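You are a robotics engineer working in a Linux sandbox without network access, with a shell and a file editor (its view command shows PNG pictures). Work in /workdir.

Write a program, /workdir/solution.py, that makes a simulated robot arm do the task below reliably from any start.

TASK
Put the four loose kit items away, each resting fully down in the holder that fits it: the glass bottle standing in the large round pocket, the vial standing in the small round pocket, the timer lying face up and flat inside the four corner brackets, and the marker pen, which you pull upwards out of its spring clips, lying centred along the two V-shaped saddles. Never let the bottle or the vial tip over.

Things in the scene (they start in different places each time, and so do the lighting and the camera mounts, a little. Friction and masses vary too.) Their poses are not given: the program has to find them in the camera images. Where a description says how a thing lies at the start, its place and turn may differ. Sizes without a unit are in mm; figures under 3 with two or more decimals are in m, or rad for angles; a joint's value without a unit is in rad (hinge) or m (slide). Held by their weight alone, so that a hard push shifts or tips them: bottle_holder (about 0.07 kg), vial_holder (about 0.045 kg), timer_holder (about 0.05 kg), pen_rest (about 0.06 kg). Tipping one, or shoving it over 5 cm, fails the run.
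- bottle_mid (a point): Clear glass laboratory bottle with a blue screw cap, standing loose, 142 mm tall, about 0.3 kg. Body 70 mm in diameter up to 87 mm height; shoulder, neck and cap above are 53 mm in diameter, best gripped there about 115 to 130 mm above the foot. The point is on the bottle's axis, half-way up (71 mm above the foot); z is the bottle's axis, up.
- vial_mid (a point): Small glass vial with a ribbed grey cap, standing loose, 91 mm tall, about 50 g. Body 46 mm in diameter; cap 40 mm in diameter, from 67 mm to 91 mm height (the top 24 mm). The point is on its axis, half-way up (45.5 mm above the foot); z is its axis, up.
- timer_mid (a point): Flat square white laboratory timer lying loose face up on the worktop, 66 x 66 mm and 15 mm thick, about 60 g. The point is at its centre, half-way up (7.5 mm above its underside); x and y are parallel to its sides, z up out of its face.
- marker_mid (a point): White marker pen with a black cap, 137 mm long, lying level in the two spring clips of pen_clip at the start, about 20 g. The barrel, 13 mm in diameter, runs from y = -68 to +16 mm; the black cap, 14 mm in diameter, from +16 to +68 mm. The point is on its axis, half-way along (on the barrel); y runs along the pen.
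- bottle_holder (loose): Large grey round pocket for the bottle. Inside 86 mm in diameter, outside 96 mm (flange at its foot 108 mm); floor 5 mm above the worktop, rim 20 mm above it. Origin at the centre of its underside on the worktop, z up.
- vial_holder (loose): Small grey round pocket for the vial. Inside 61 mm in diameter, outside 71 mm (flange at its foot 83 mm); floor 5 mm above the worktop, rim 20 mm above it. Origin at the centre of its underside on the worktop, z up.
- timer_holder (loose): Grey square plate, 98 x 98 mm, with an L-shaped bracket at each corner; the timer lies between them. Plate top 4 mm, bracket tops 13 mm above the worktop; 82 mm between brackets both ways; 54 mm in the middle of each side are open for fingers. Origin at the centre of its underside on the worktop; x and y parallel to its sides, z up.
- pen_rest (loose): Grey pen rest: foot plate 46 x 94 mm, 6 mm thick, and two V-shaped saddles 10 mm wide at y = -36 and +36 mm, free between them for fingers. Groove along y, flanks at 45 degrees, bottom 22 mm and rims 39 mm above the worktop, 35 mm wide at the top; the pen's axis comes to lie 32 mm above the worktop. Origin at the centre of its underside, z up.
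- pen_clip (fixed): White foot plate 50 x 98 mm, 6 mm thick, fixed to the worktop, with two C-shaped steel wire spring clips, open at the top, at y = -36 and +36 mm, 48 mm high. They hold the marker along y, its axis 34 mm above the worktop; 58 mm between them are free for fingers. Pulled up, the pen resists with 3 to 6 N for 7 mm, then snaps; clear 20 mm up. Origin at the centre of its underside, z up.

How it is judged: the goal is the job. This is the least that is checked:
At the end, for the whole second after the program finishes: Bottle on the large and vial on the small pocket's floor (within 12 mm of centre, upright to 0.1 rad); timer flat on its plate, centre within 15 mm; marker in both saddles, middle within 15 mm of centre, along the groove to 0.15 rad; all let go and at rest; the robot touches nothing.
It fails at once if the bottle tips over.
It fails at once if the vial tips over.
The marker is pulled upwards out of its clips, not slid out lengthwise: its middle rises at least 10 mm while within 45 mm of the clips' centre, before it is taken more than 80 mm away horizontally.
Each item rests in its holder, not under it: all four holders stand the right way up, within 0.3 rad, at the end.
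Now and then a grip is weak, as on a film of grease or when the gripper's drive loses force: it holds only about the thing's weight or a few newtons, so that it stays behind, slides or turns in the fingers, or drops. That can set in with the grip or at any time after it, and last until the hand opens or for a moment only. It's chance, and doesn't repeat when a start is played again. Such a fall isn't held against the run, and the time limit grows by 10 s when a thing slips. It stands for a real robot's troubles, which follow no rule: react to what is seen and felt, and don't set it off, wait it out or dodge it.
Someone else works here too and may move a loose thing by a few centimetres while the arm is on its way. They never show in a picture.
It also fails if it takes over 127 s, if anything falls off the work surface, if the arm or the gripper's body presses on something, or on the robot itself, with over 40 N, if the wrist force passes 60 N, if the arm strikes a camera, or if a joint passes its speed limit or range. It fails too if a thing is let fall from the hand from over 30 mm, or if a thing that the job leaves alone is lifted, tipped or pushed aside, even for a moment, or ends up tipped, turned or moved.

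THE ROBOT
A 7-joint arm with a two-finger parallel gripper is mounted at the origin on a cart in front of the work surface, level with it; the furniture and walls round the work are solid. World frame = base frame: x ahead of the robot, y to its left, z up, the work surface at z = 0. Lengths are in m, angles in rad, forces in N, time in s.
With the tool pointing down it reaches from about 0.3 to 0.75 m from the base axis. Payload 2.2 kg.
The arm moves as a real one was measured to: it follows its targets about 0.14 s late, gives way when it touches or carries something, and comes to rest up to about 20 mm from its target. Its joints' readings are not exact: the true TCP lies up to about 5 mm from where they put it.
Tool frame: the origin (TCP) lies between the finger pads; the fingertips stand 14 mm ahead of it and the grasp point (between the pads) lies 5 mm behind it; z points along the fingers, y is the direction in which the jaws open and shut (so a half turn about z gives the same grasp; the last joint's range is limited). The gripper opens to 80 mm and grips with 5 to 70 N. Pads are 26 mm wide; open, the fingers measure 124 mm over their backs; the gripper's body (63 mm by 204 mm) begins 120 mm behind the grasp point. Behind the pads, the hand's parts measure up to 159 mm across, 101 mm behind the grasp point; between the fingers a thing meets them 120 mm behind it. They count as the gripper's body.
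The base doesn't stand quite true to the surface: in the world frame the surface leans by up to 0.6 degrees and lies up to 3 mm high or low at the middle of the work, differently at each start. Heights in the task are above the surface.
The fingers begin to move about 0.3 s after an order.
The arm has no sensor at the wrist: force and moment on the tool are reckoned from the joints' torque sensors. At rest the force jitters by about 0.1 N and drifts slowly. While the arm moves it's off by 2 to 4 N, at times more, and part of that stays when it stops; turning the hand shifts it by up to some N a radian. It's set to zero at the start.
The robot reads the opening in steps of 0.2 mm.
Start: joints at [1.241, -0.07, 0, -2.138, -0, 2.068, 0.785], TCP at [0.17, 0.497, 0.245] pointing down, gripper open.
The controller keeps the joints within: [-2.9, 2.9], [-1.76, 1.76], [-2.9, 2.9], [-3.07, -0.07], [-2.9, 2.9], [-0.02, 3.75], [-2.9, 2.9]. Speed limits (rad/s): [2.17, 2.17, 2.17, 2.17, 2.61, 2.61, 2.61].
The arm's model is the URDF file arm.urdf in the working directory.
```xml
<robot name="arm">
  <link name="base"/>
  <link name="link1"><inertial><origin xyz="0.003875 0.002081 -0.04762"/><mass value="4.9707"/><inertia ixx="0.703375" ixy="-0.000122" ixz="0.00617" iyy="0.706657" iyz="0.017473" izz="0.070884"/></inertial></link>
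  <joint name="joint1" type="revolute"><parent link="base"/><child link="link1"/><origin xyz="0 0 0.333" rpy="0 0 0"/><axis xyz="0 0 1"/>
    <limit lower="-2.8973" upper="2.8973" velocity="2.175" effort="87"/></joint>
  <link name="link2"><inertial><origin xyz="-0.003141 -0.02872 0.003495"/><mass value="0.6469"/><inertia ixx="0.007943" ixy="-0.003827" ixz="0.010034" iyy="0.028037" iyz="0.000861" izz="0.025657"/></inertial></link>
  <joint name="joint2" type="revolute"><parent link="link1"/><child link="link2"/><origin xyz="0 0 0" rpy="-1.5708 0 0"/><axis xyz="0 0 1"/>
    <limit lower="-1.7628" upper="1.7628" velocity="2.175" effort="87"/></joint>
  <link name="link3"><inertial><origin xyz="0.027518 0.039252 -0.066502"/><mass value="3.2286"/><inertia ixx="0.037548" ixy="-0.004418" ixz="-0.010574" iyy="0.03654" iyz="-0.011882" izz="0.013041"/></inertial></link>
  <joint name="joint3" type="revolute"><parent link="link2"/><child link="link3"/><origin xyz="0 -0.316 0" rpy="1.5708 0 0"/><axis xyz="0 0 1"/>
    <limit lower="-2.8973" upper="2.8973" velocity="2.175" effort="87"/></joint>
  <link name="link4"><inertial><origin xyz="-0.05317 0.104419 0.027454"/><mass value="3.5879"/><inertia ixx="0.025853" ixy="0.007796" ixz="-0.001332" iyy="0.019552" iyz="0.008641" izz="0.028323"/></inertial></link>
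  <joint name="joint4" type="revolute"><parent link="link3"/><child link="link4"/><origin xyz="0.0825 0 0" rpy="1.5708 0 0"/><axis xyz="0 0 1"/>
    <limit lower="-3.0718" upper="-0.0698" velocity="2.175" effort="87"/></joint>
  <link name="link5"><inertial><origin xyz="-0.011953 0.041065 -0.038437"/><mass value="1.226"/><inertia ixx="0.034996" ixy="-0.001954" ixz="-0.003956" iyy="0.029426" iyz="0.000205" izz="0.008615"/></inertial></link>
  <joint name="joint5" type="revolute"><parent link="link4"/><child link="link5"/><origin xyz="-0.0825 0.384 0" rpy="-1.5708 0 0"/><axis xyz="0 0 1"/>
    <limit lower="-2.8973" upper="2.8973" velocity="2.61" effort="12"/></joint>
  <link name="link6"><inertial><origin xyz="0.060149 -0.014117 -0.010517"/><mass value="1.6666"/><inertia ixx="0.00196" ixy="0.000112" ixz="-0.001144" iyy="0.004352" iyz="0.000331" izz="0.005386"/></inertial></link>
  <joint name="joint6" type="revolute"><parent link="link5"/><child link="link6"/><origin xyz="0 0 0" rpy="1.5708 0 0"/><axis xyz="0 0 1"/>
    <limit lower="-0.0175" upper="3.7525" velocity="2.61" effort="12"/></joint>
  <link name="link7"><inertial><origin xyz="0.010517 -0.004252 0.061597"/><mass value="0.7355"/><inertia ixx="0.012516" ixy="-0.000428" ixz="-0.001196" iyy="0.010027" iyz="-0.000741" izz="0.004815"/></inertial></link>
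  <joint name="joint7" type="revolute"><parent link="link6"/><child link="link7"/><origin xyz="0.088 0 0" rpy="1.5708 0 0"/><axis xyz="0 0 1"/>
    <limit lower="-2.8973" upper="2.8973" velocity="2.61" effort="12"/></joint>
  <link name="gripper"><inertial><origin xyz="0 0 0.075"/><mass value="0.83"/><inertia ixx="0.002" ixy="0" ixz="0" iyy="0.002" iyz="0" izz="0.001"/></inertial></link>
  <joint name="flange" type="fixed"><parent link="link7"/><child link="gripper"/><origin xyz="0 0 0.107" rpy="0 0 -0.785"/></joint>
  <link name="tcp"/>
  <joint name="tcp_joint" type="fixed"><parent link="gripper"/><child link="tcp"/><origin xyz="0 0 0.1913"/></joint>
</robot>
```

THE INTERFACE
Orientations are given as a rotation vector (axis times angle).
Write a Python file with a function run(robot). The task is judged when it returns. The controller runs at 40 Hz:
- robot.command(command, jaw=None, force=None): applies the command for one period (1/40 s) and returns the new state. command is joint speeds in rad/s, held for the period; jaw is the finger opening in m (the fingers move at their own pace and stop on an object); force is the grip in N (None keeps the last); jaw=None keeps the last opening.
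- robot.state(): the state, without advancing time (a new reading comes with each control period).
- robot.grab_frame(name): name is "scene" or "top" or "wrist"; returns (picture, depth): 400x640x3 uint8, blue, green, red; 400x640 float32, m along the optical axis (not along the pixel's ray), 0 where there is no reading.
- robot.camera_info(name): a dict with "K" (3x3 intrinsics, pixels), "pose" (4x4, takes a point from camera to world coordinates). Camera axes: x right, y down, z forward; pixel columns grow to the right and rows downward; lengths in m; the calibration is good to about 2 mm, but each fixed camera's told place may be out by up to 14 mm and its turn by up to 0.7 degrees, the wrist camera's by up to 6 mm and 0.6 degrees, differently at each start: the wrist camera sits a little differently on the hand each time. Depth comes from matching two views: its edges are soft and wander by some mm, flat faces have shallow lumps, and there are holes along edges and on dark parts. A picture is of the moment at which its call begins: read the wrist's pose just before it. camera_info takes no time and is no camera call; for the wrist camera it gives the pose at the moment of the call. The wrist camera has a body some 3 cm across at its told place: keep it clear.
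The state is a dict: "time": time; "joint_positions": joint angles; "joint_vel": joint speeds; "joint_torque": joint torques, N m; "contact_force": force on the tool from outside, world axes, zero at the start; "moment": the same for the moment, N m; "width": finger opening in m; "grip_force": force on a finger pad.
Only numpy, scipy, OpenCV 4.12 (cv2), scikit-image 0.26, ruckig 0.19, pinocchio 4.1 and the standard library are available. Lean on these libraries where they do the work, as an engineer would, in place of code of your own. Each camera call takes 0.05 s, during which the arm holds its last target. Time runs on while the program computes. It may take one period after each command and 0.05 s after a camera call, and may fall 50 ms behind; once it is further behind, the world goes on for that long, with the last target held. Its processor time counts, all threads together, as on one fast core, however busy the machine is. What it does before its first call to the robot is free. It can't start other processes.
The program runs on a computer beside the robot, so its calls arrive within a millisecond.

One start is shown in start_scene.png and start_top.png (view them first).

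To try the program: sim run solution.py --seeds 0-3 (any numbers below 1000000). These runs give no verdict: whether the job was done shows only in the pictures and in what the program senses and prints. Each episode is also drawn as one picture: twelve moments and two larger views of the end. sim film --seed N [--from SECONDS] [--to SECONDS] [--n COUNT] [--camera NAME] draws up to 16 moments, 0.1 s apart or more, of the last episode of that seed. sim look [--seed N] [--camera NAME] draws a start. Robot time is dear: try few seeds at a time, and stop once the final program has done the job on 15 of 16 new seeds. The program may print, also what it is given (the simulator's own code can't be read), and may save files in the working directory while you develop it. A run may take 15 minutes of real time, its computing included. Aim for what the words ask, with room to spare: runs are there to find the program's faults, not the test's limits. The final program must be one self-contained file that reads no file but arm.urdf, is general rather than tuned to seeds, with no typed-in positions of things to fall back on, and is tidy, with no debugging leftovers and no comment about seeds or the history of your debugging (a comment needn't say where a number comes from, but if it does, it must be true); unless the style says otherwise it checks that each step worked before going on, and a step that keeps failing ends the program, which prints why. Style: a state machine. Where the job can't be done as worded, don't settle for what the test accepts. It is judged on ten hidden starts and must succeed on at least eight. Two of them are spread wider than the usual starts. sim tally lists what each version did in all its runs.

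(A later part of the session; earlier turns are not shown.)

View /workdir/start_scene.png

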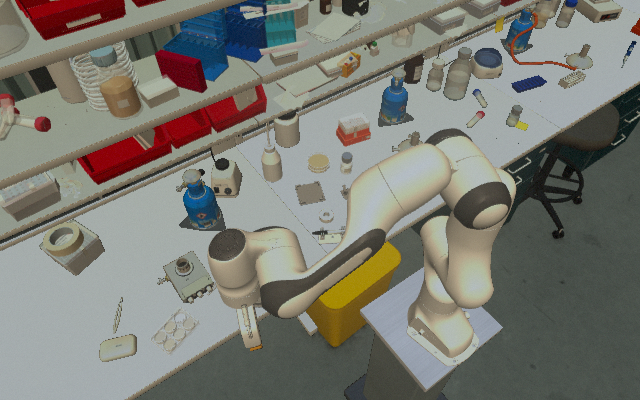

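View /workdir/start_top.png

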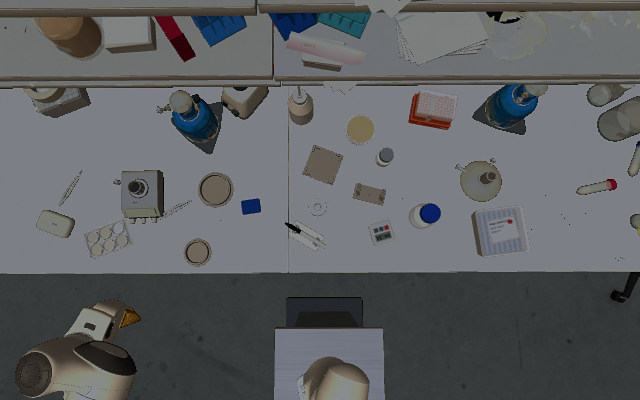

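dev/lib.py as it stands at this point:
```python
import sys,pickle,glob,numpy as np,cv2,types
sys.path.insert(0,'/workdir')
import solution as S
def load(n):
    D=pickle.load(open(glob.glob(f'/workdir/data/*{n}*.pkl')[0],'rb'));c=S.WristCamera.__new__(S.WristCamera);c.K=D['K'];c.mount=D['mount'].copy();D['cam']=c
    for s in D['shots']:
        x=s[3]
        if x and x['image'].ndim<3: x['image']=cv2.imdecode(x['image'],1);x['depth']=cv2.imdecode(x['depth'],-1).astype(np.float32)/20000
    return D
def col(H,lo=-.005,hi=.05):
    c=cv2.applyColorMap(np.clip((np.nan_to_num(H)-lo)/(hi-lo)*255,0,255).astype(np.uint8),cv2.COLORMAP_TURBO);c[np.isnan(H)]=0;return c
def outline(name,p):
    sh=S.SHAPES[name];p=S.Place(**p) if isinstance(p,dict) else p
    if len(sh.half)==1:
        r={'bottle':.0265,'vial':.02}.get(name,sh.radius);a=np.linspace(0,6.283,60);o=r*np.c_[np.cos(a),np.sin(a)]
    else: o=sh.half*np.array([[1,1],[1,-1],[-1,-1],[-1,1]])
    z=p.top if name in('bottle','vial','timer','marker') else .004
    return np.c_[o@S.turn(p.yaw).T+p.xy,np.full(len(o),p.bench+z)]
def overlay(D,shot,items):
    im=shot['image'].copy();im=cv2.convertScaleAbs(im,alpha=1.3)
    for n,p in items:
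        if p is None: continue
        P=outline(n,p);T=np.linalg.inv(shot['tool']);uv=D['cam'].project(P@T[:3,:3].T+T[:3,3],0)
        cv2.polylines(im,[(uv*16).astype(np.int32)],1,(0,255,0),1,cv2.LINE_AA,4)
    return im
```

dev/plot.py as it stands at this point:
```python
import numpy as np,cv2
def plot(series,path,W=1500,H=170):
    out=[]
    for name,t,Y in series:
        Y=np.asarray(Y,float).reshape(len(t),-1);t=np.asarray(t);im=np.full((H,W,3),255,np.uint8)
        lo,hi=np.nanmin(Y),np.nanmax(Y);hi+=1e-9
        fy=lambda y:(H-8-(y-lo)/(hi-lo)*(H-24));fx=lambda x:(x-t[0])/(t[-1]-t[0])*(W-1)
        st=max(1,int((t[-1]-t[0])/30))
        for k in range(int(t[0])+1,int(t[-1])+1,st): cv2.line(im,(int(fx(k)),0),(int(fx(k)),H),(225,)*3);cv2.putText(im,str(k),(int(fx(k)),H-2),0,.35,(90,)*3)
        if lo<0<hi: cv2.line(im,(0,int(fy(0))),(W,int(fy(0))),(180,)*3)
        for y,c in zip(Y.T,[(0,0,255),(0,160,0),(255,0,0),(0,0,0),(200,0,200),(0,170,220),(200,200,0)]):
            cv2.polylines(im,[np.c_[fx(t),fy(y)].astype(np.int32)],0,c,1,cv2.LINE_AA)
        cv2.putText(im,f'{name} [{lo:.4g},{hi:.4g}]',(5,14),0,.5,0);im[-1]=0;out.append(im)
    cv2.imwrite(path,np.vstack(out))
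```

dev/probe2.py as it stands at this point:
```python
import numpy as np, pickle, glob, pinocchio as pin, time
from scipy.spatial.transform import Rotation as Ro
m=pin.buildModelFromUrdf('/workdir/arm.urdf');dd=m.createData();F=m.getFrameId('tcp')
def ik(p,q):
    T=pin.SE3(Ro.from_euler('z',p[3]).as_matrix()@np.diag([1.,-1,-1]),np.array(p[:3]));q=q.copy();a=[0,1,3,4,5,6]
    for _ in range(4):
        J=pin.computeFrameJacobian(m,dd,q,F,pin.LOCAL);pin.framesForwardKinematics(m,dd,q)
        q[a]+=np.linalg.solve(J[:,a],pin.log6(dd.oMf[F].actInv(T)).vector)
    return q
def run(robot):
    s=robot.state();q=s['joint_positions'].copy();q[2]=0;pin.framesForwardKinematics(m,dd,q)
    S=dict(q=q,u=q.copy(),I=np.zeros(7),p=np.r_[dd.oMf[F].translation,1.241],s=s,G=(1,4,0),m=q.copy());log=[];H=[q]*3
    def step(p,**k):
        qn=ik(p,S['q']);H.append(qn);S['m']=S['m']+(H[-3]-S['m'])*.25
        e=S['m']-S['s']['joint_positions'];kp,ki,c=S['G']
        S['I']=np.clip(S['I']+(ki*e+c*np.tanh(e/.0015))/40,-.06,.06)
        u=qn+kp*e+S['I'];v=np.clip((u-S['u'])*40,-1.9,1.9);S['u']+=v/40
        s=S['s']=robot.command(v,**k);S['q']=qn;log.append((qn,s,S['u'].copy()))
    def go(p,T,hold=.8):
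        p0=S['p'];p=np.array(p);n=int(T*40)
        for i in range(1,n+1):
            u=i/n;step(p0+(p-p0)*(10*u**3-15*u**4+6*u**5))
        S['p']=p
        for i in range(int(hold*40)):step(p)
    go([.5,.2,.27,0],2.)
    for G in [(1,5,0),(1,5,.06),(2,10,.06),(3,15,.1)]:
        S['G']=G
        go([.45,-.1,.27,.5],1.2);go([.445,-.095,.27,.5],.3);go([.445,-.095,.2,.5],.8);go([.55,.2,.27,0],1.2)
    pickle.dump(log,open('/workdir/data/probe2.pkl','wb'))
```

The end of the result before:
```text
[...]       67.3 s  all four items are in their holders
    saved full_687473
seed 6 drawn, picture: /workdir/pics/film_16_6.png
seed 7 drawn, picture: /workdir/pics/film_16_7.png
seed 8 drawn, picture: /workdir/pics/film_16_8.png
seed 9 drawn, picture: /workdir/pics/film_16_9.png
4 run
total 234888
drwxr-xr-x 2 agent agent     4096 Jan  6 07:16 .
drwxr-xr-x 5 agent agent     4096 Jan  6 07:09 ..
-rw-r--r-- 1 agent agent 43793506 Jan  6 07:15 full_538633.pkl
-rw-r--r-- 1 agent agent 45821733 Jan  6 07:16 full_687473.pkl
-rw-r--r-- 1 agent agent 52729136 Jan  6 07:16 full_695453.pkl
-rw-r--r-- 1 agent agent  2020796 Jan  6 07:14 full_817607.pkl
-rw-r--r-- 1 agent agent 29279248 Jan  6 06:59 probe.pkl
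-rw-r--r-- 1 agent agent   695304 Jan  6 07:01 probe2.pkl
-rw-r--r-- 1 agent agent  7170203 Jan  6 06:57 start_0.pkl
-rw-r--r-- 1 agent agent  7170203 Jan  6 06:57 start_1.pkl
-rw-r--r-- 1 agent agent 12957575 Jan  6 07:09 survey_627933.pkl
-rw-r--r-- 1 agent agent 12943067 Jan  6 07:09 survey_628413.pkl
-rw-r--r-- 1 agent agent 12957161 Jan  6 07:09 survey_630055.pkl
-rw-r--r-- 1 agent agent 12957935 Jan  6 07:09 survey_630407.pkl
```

```bash
cd /workdir; cat > dev/show.py <<'E'
from lib import *
from plot import plot
import pinocchio as pin
m=pin.buildModelFromUrdf('/workdir/arm.urdf');dd=m.createData();F=m.getFrameId('tcp')
def fk(q): pin.framesForwardKinematics(m,dd,q);return dd.oMf[F].translation.copy()
D=load(sys.argv[1]);t0,t1=(float(sys.argv[2]),float(sys.argv[3])) if len(sys.argv)>2 else (0,999)
L=[l for l in D['log'] if t0<=l[0]['time']<=t1];t=np.array([l[0]['time'] for l in L]);g=lambda k:np.array([l[0][k] for l in L])
P=np.array([fk(q) for q in g('joint_positions')]);E=np.array([fk(l[2]) for l in L]);G=np.array(D['grips']).reshape(-1,4)
plot([('xy',t,P[:,:2]),('z',t,P[:,2]),('err',t,np.clip(P-E,-.008,.008)),('Fz',t,g('contact_force')[:,2]),('width',t,g('width')),('grip',t,g('grip_force')),('slide',t,np.interp(t,G[:,0],G[:,1])),('tilt',t,np.interp(t,G[:,0],G[:,2]))],'/workdir/pics/a.png',W=1900,H=150)
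print(' '.join('%.1f:%s'%(e[0],e[2]) for e in D['events'] if e[1]=='state' and t0<=e[0]<=t1))
o=[]
for e in D['events']:
    if e[1]=='find' and t0<=e[0]<=t1:
        s=D['shots'][e[4]];im=overlay(D,s[3],[(e[2],e[3])])[20:320,170:500].copy()
        cv2.putText(im,'%.1f %s %s %.2f'%(e[0],s[1],e[2],e[3]['score']),(3,14),0,.45,(0,0,255));o.append(im)
while len(o)%6:o.append(0*o[0])
if o: cv2.imwrite('/workdir/pics/b.png',np.vstack([np.hstack(o[k:k+6]) for k in range(0,len(o),6)]))
E
python dev/show.py 695453
```

View /workdir/pics/a.png

View /workdir/pics/b.png

```text
0.0:survey 6.3:choose 6.3:approach 11.3:grasp 13.6:lift 14.7:carry 15.4:carry 17.8:align 19.7:lower 21.6:release 23.4:verify 23.4:choose 23.4:approach 26.1:grasp 28.0:lift 28.8:carry 31.3:align 33.6:lower 35.0:release 36.4:verify 36.4:choose 36.4:approach 39.1:grasp 42.9:choose 42.9:approach 43.7:grasp 46.6:lift 47.6:carry 50.6:align 52.5:lower 54.2:release 56.0:verify 56.1:choose 56.1:approach 58.2:grasp 60.9:lift 61.6:carry 65.8:align 68.5:lower 69.9:release 71.7:verify 71.8:choose
```

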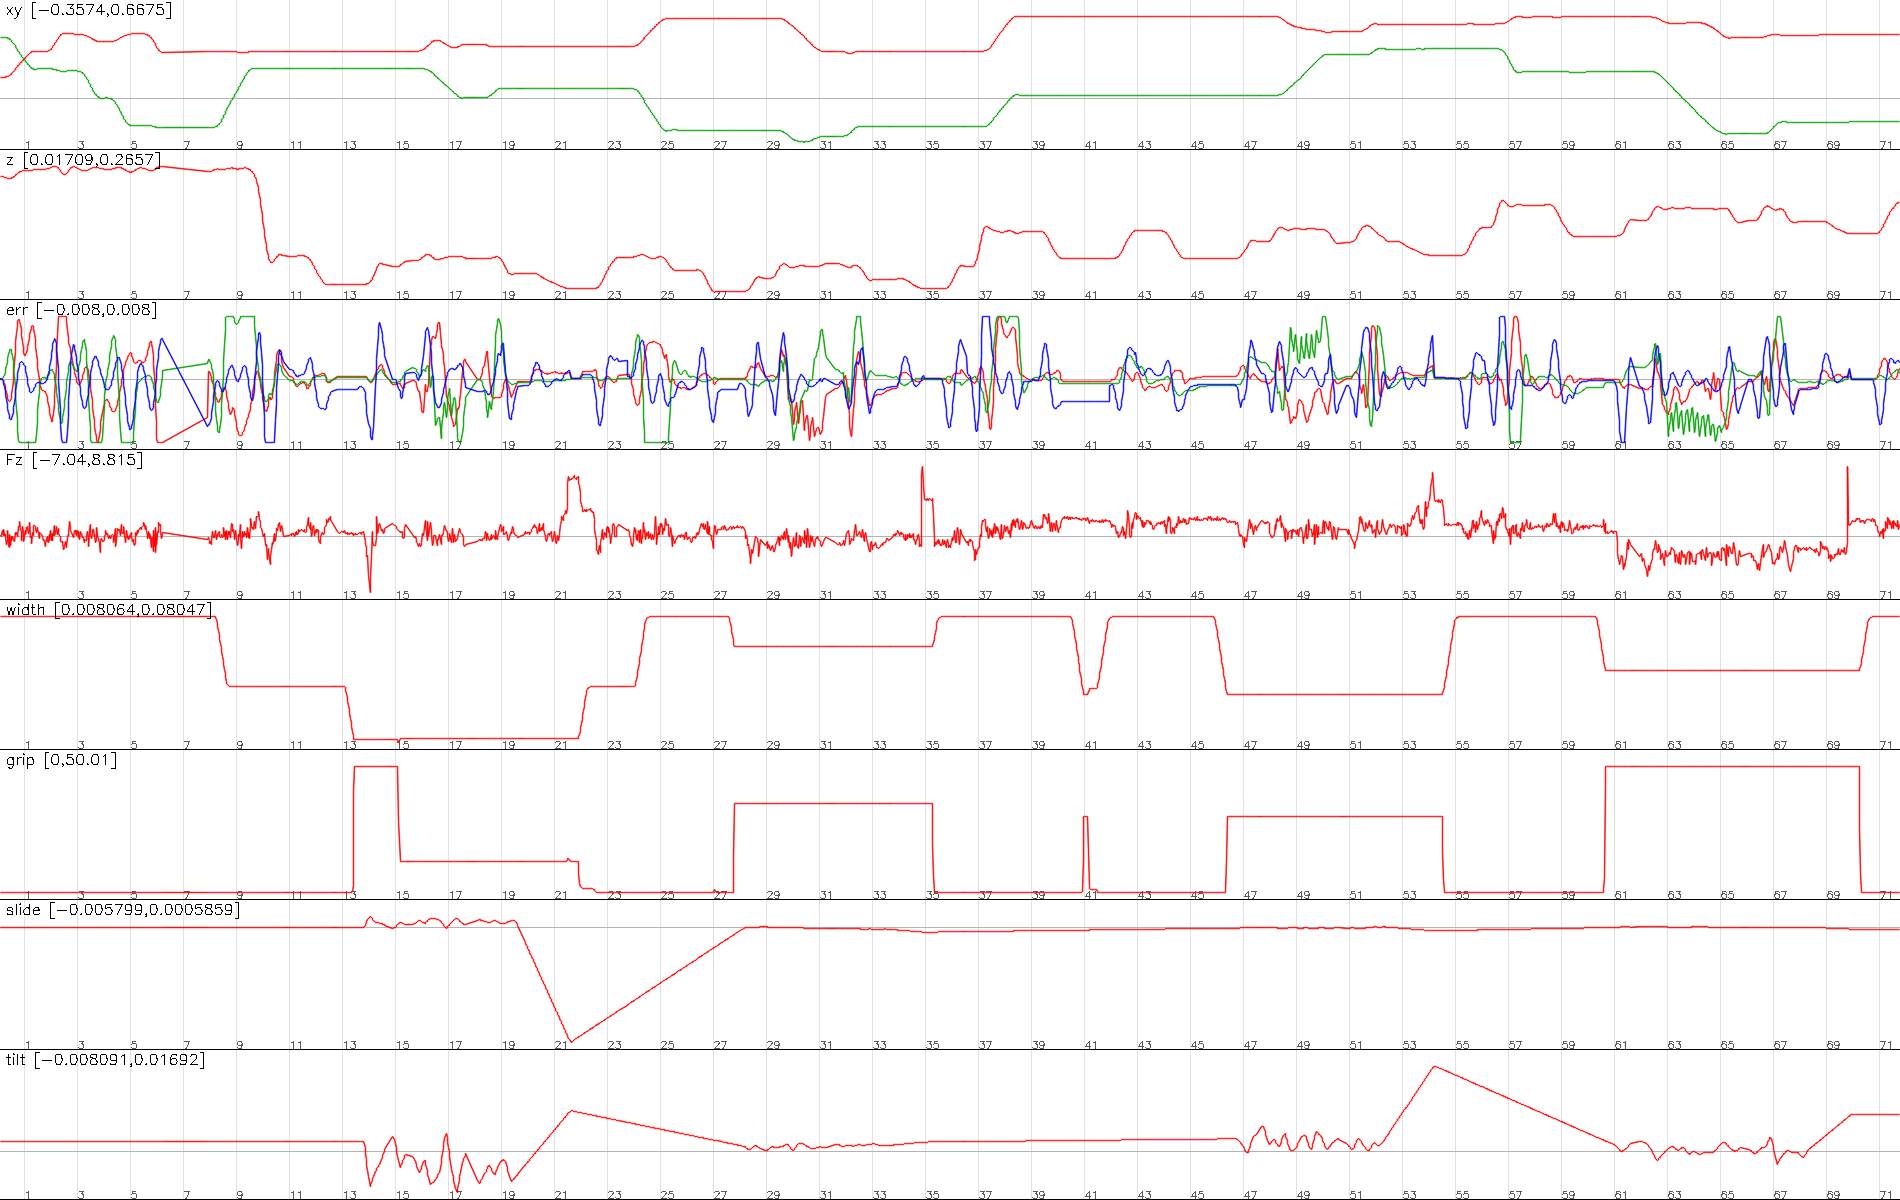

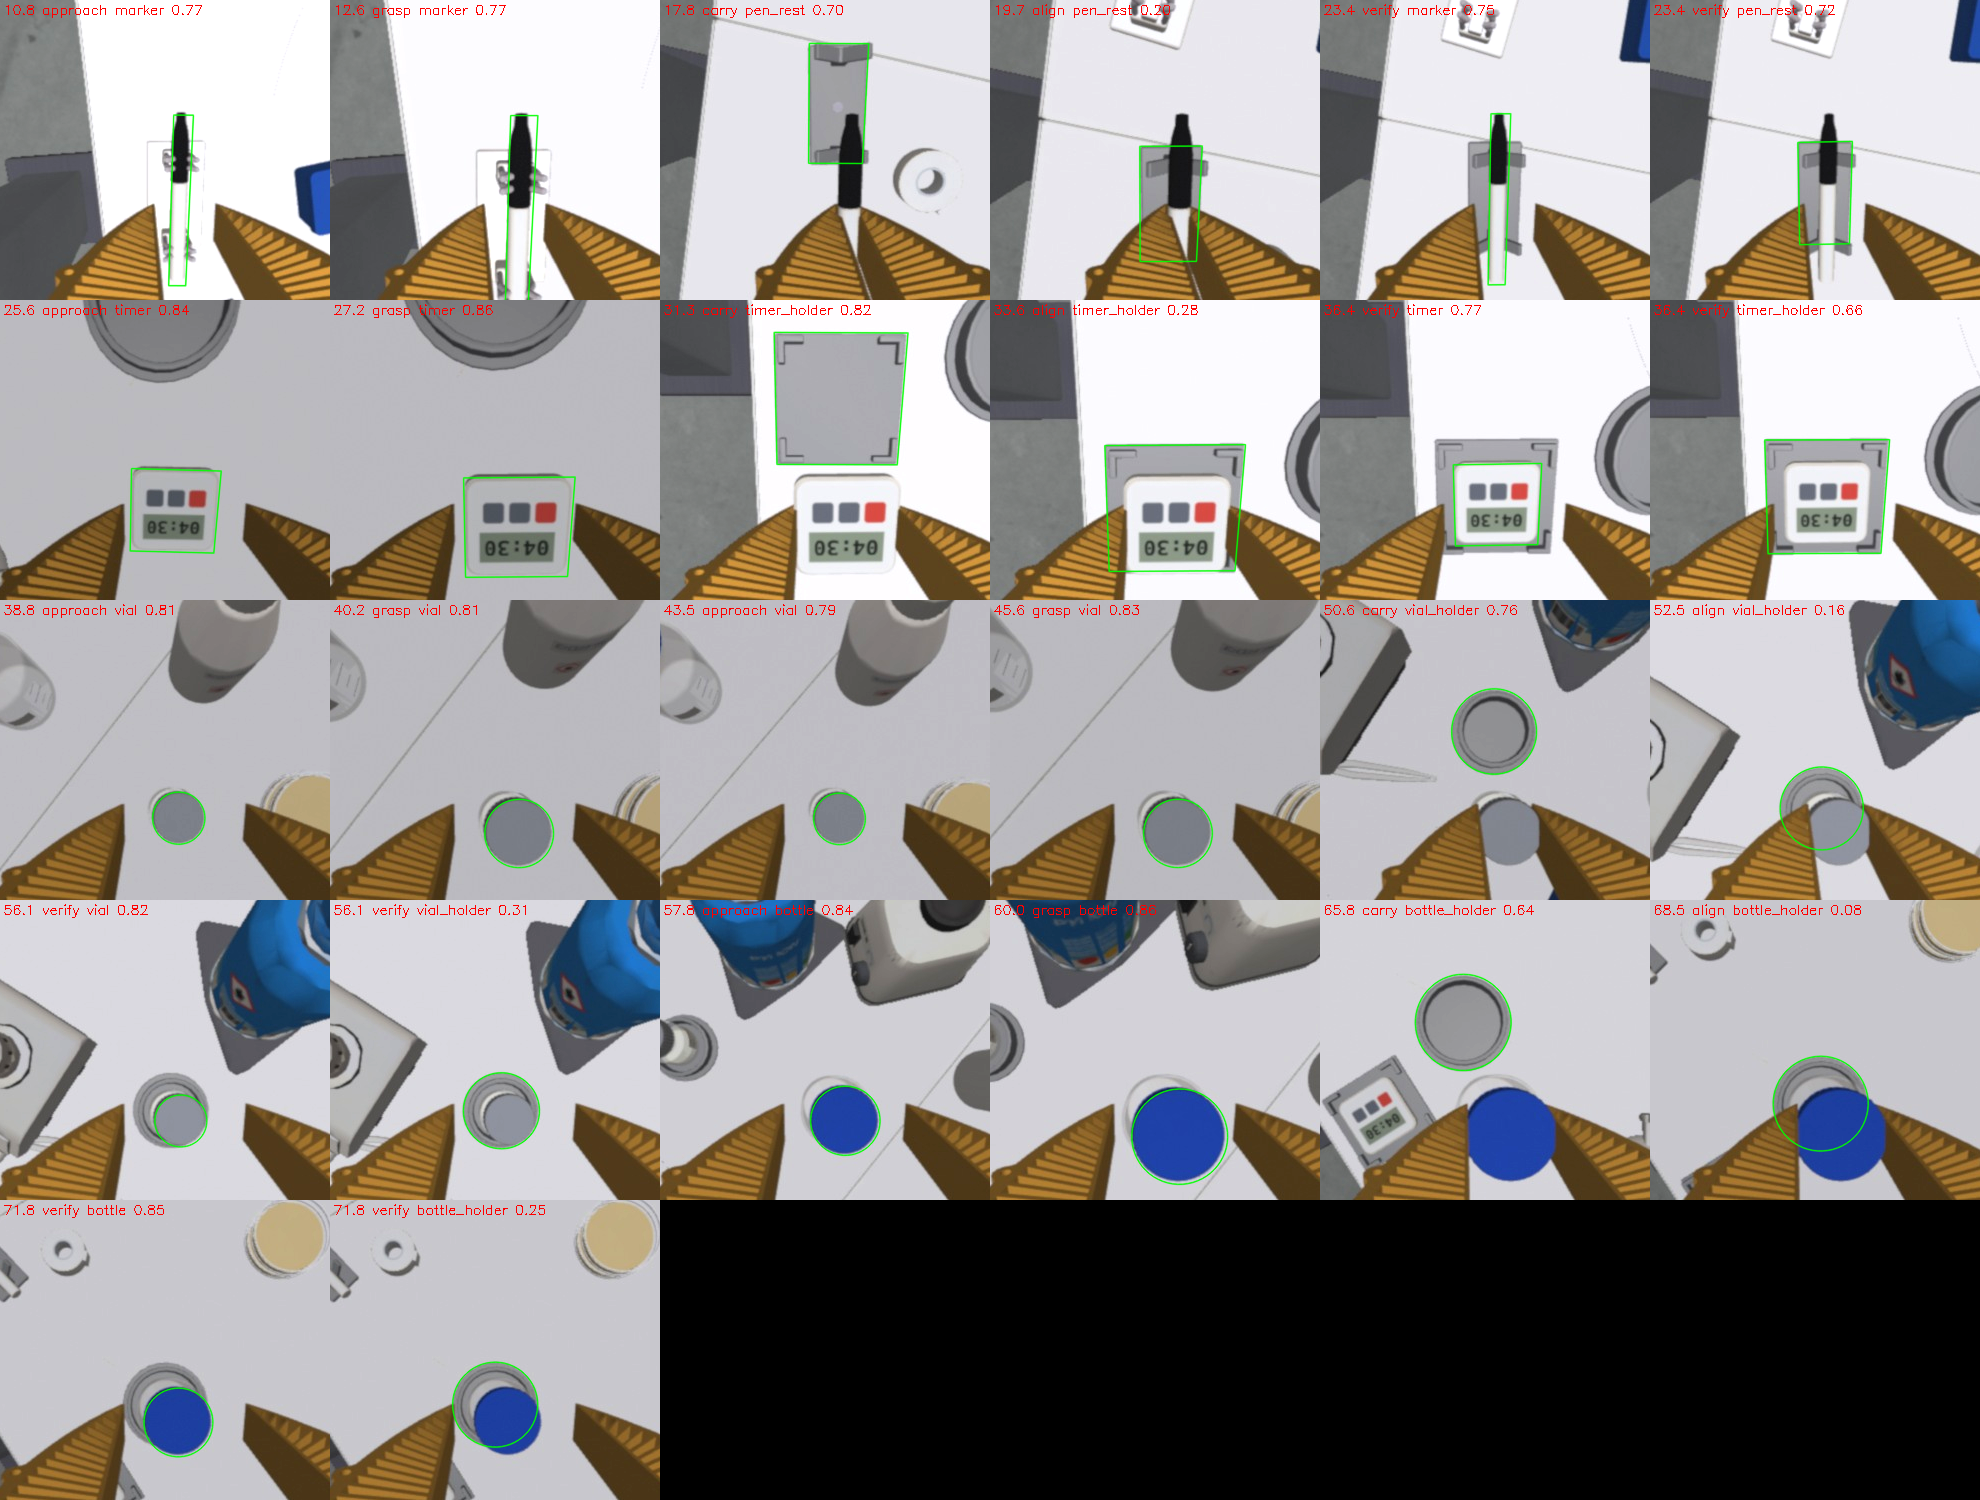

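```bash
cd /workdir; cat > dev/v8.py <<'E'
from lib import *
import time
for f in sorted(glob.glob('data/[fs]u*.pkl')):
    O=pickle.load(open(f,'rb'))['overview'];Q=O[S.between(O[:,2],.47,.53)&(abs(O[:,1])<.3)];print(f,np.percentile(Q[:,0],[0,2]).round(3),np.median(Q[Q[:,0]<Q[:,0].min()+.02,2]).round(3),len(O))
D=load('817607');B=S.Bench(D['overview']);B.survey([S.View(S.Shot(**s[3]),D['cam']) for s in D['shots'][:5]])
print({k:v.xy.round(3) for k,v in B.places.items()},B.edge)
ob=B.obstacles();p=B.places['marker']
for yaw in S.yaw_choices(S.SHAPES['marker'],p):
  for z in (.03,.083,.11,.14):
    pose=np.array([[*p.xy,z,yaw,0]]);sp=S.hand_spheres(.08);g=[ob.gaps(pose,sp[k:k+1])[0] for k in range(len(sp))];print(round(yaw,2),z,round(min(g),3),sp[np.argmin(g)])
E
python dev/v8.py
```

```text
data/full_538633.pkl [0.703 0.706] 0.502 4832
data/full_687473.pkl [0.723 0.726] 0.502 5778
data/full_695453.pkl [0.708 0.712] 0.513 5297
data/full_817607.pkl [0.709 0.711] 0.504 5583
data/survey_627933.pkl [0.706 0.71 ] 0.501 5232
data/survey_628413.pkl [0.704 0.707] 0.5 4792
data/survey_630055.pkl [0.708 0.712] 0.513 5297
data/survey_630407.pkl [0.706 0.71 ] 0.489 5247
{'marker': array([0.666, 0.262]), 'bottle': array([0.577, 0.151]), 'vial': array([0.379, 0.359]), 'timer': array([ 0.46 , -0.261]), 'bottle_holder': array([0.412, 0.166]), 'vial_holder': array([ 0.627, -0.326]), 'timer_holder': array([ 0.598, -0.143]), 'pen_rest': array([ 0.424, -0.087])} 0.312
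1.42 0.03 0.008 [ 0.    -0.044  0.002  0.012]
1.42 0.083 0.014 [ 0.     0.072 -0.185  0.034]
1.42 0.11 0.014 [ 0.     0.072 -0.155  0.034]
1.42 0.14 0.004 [ 0.    0.   -0.34  0.05]
```

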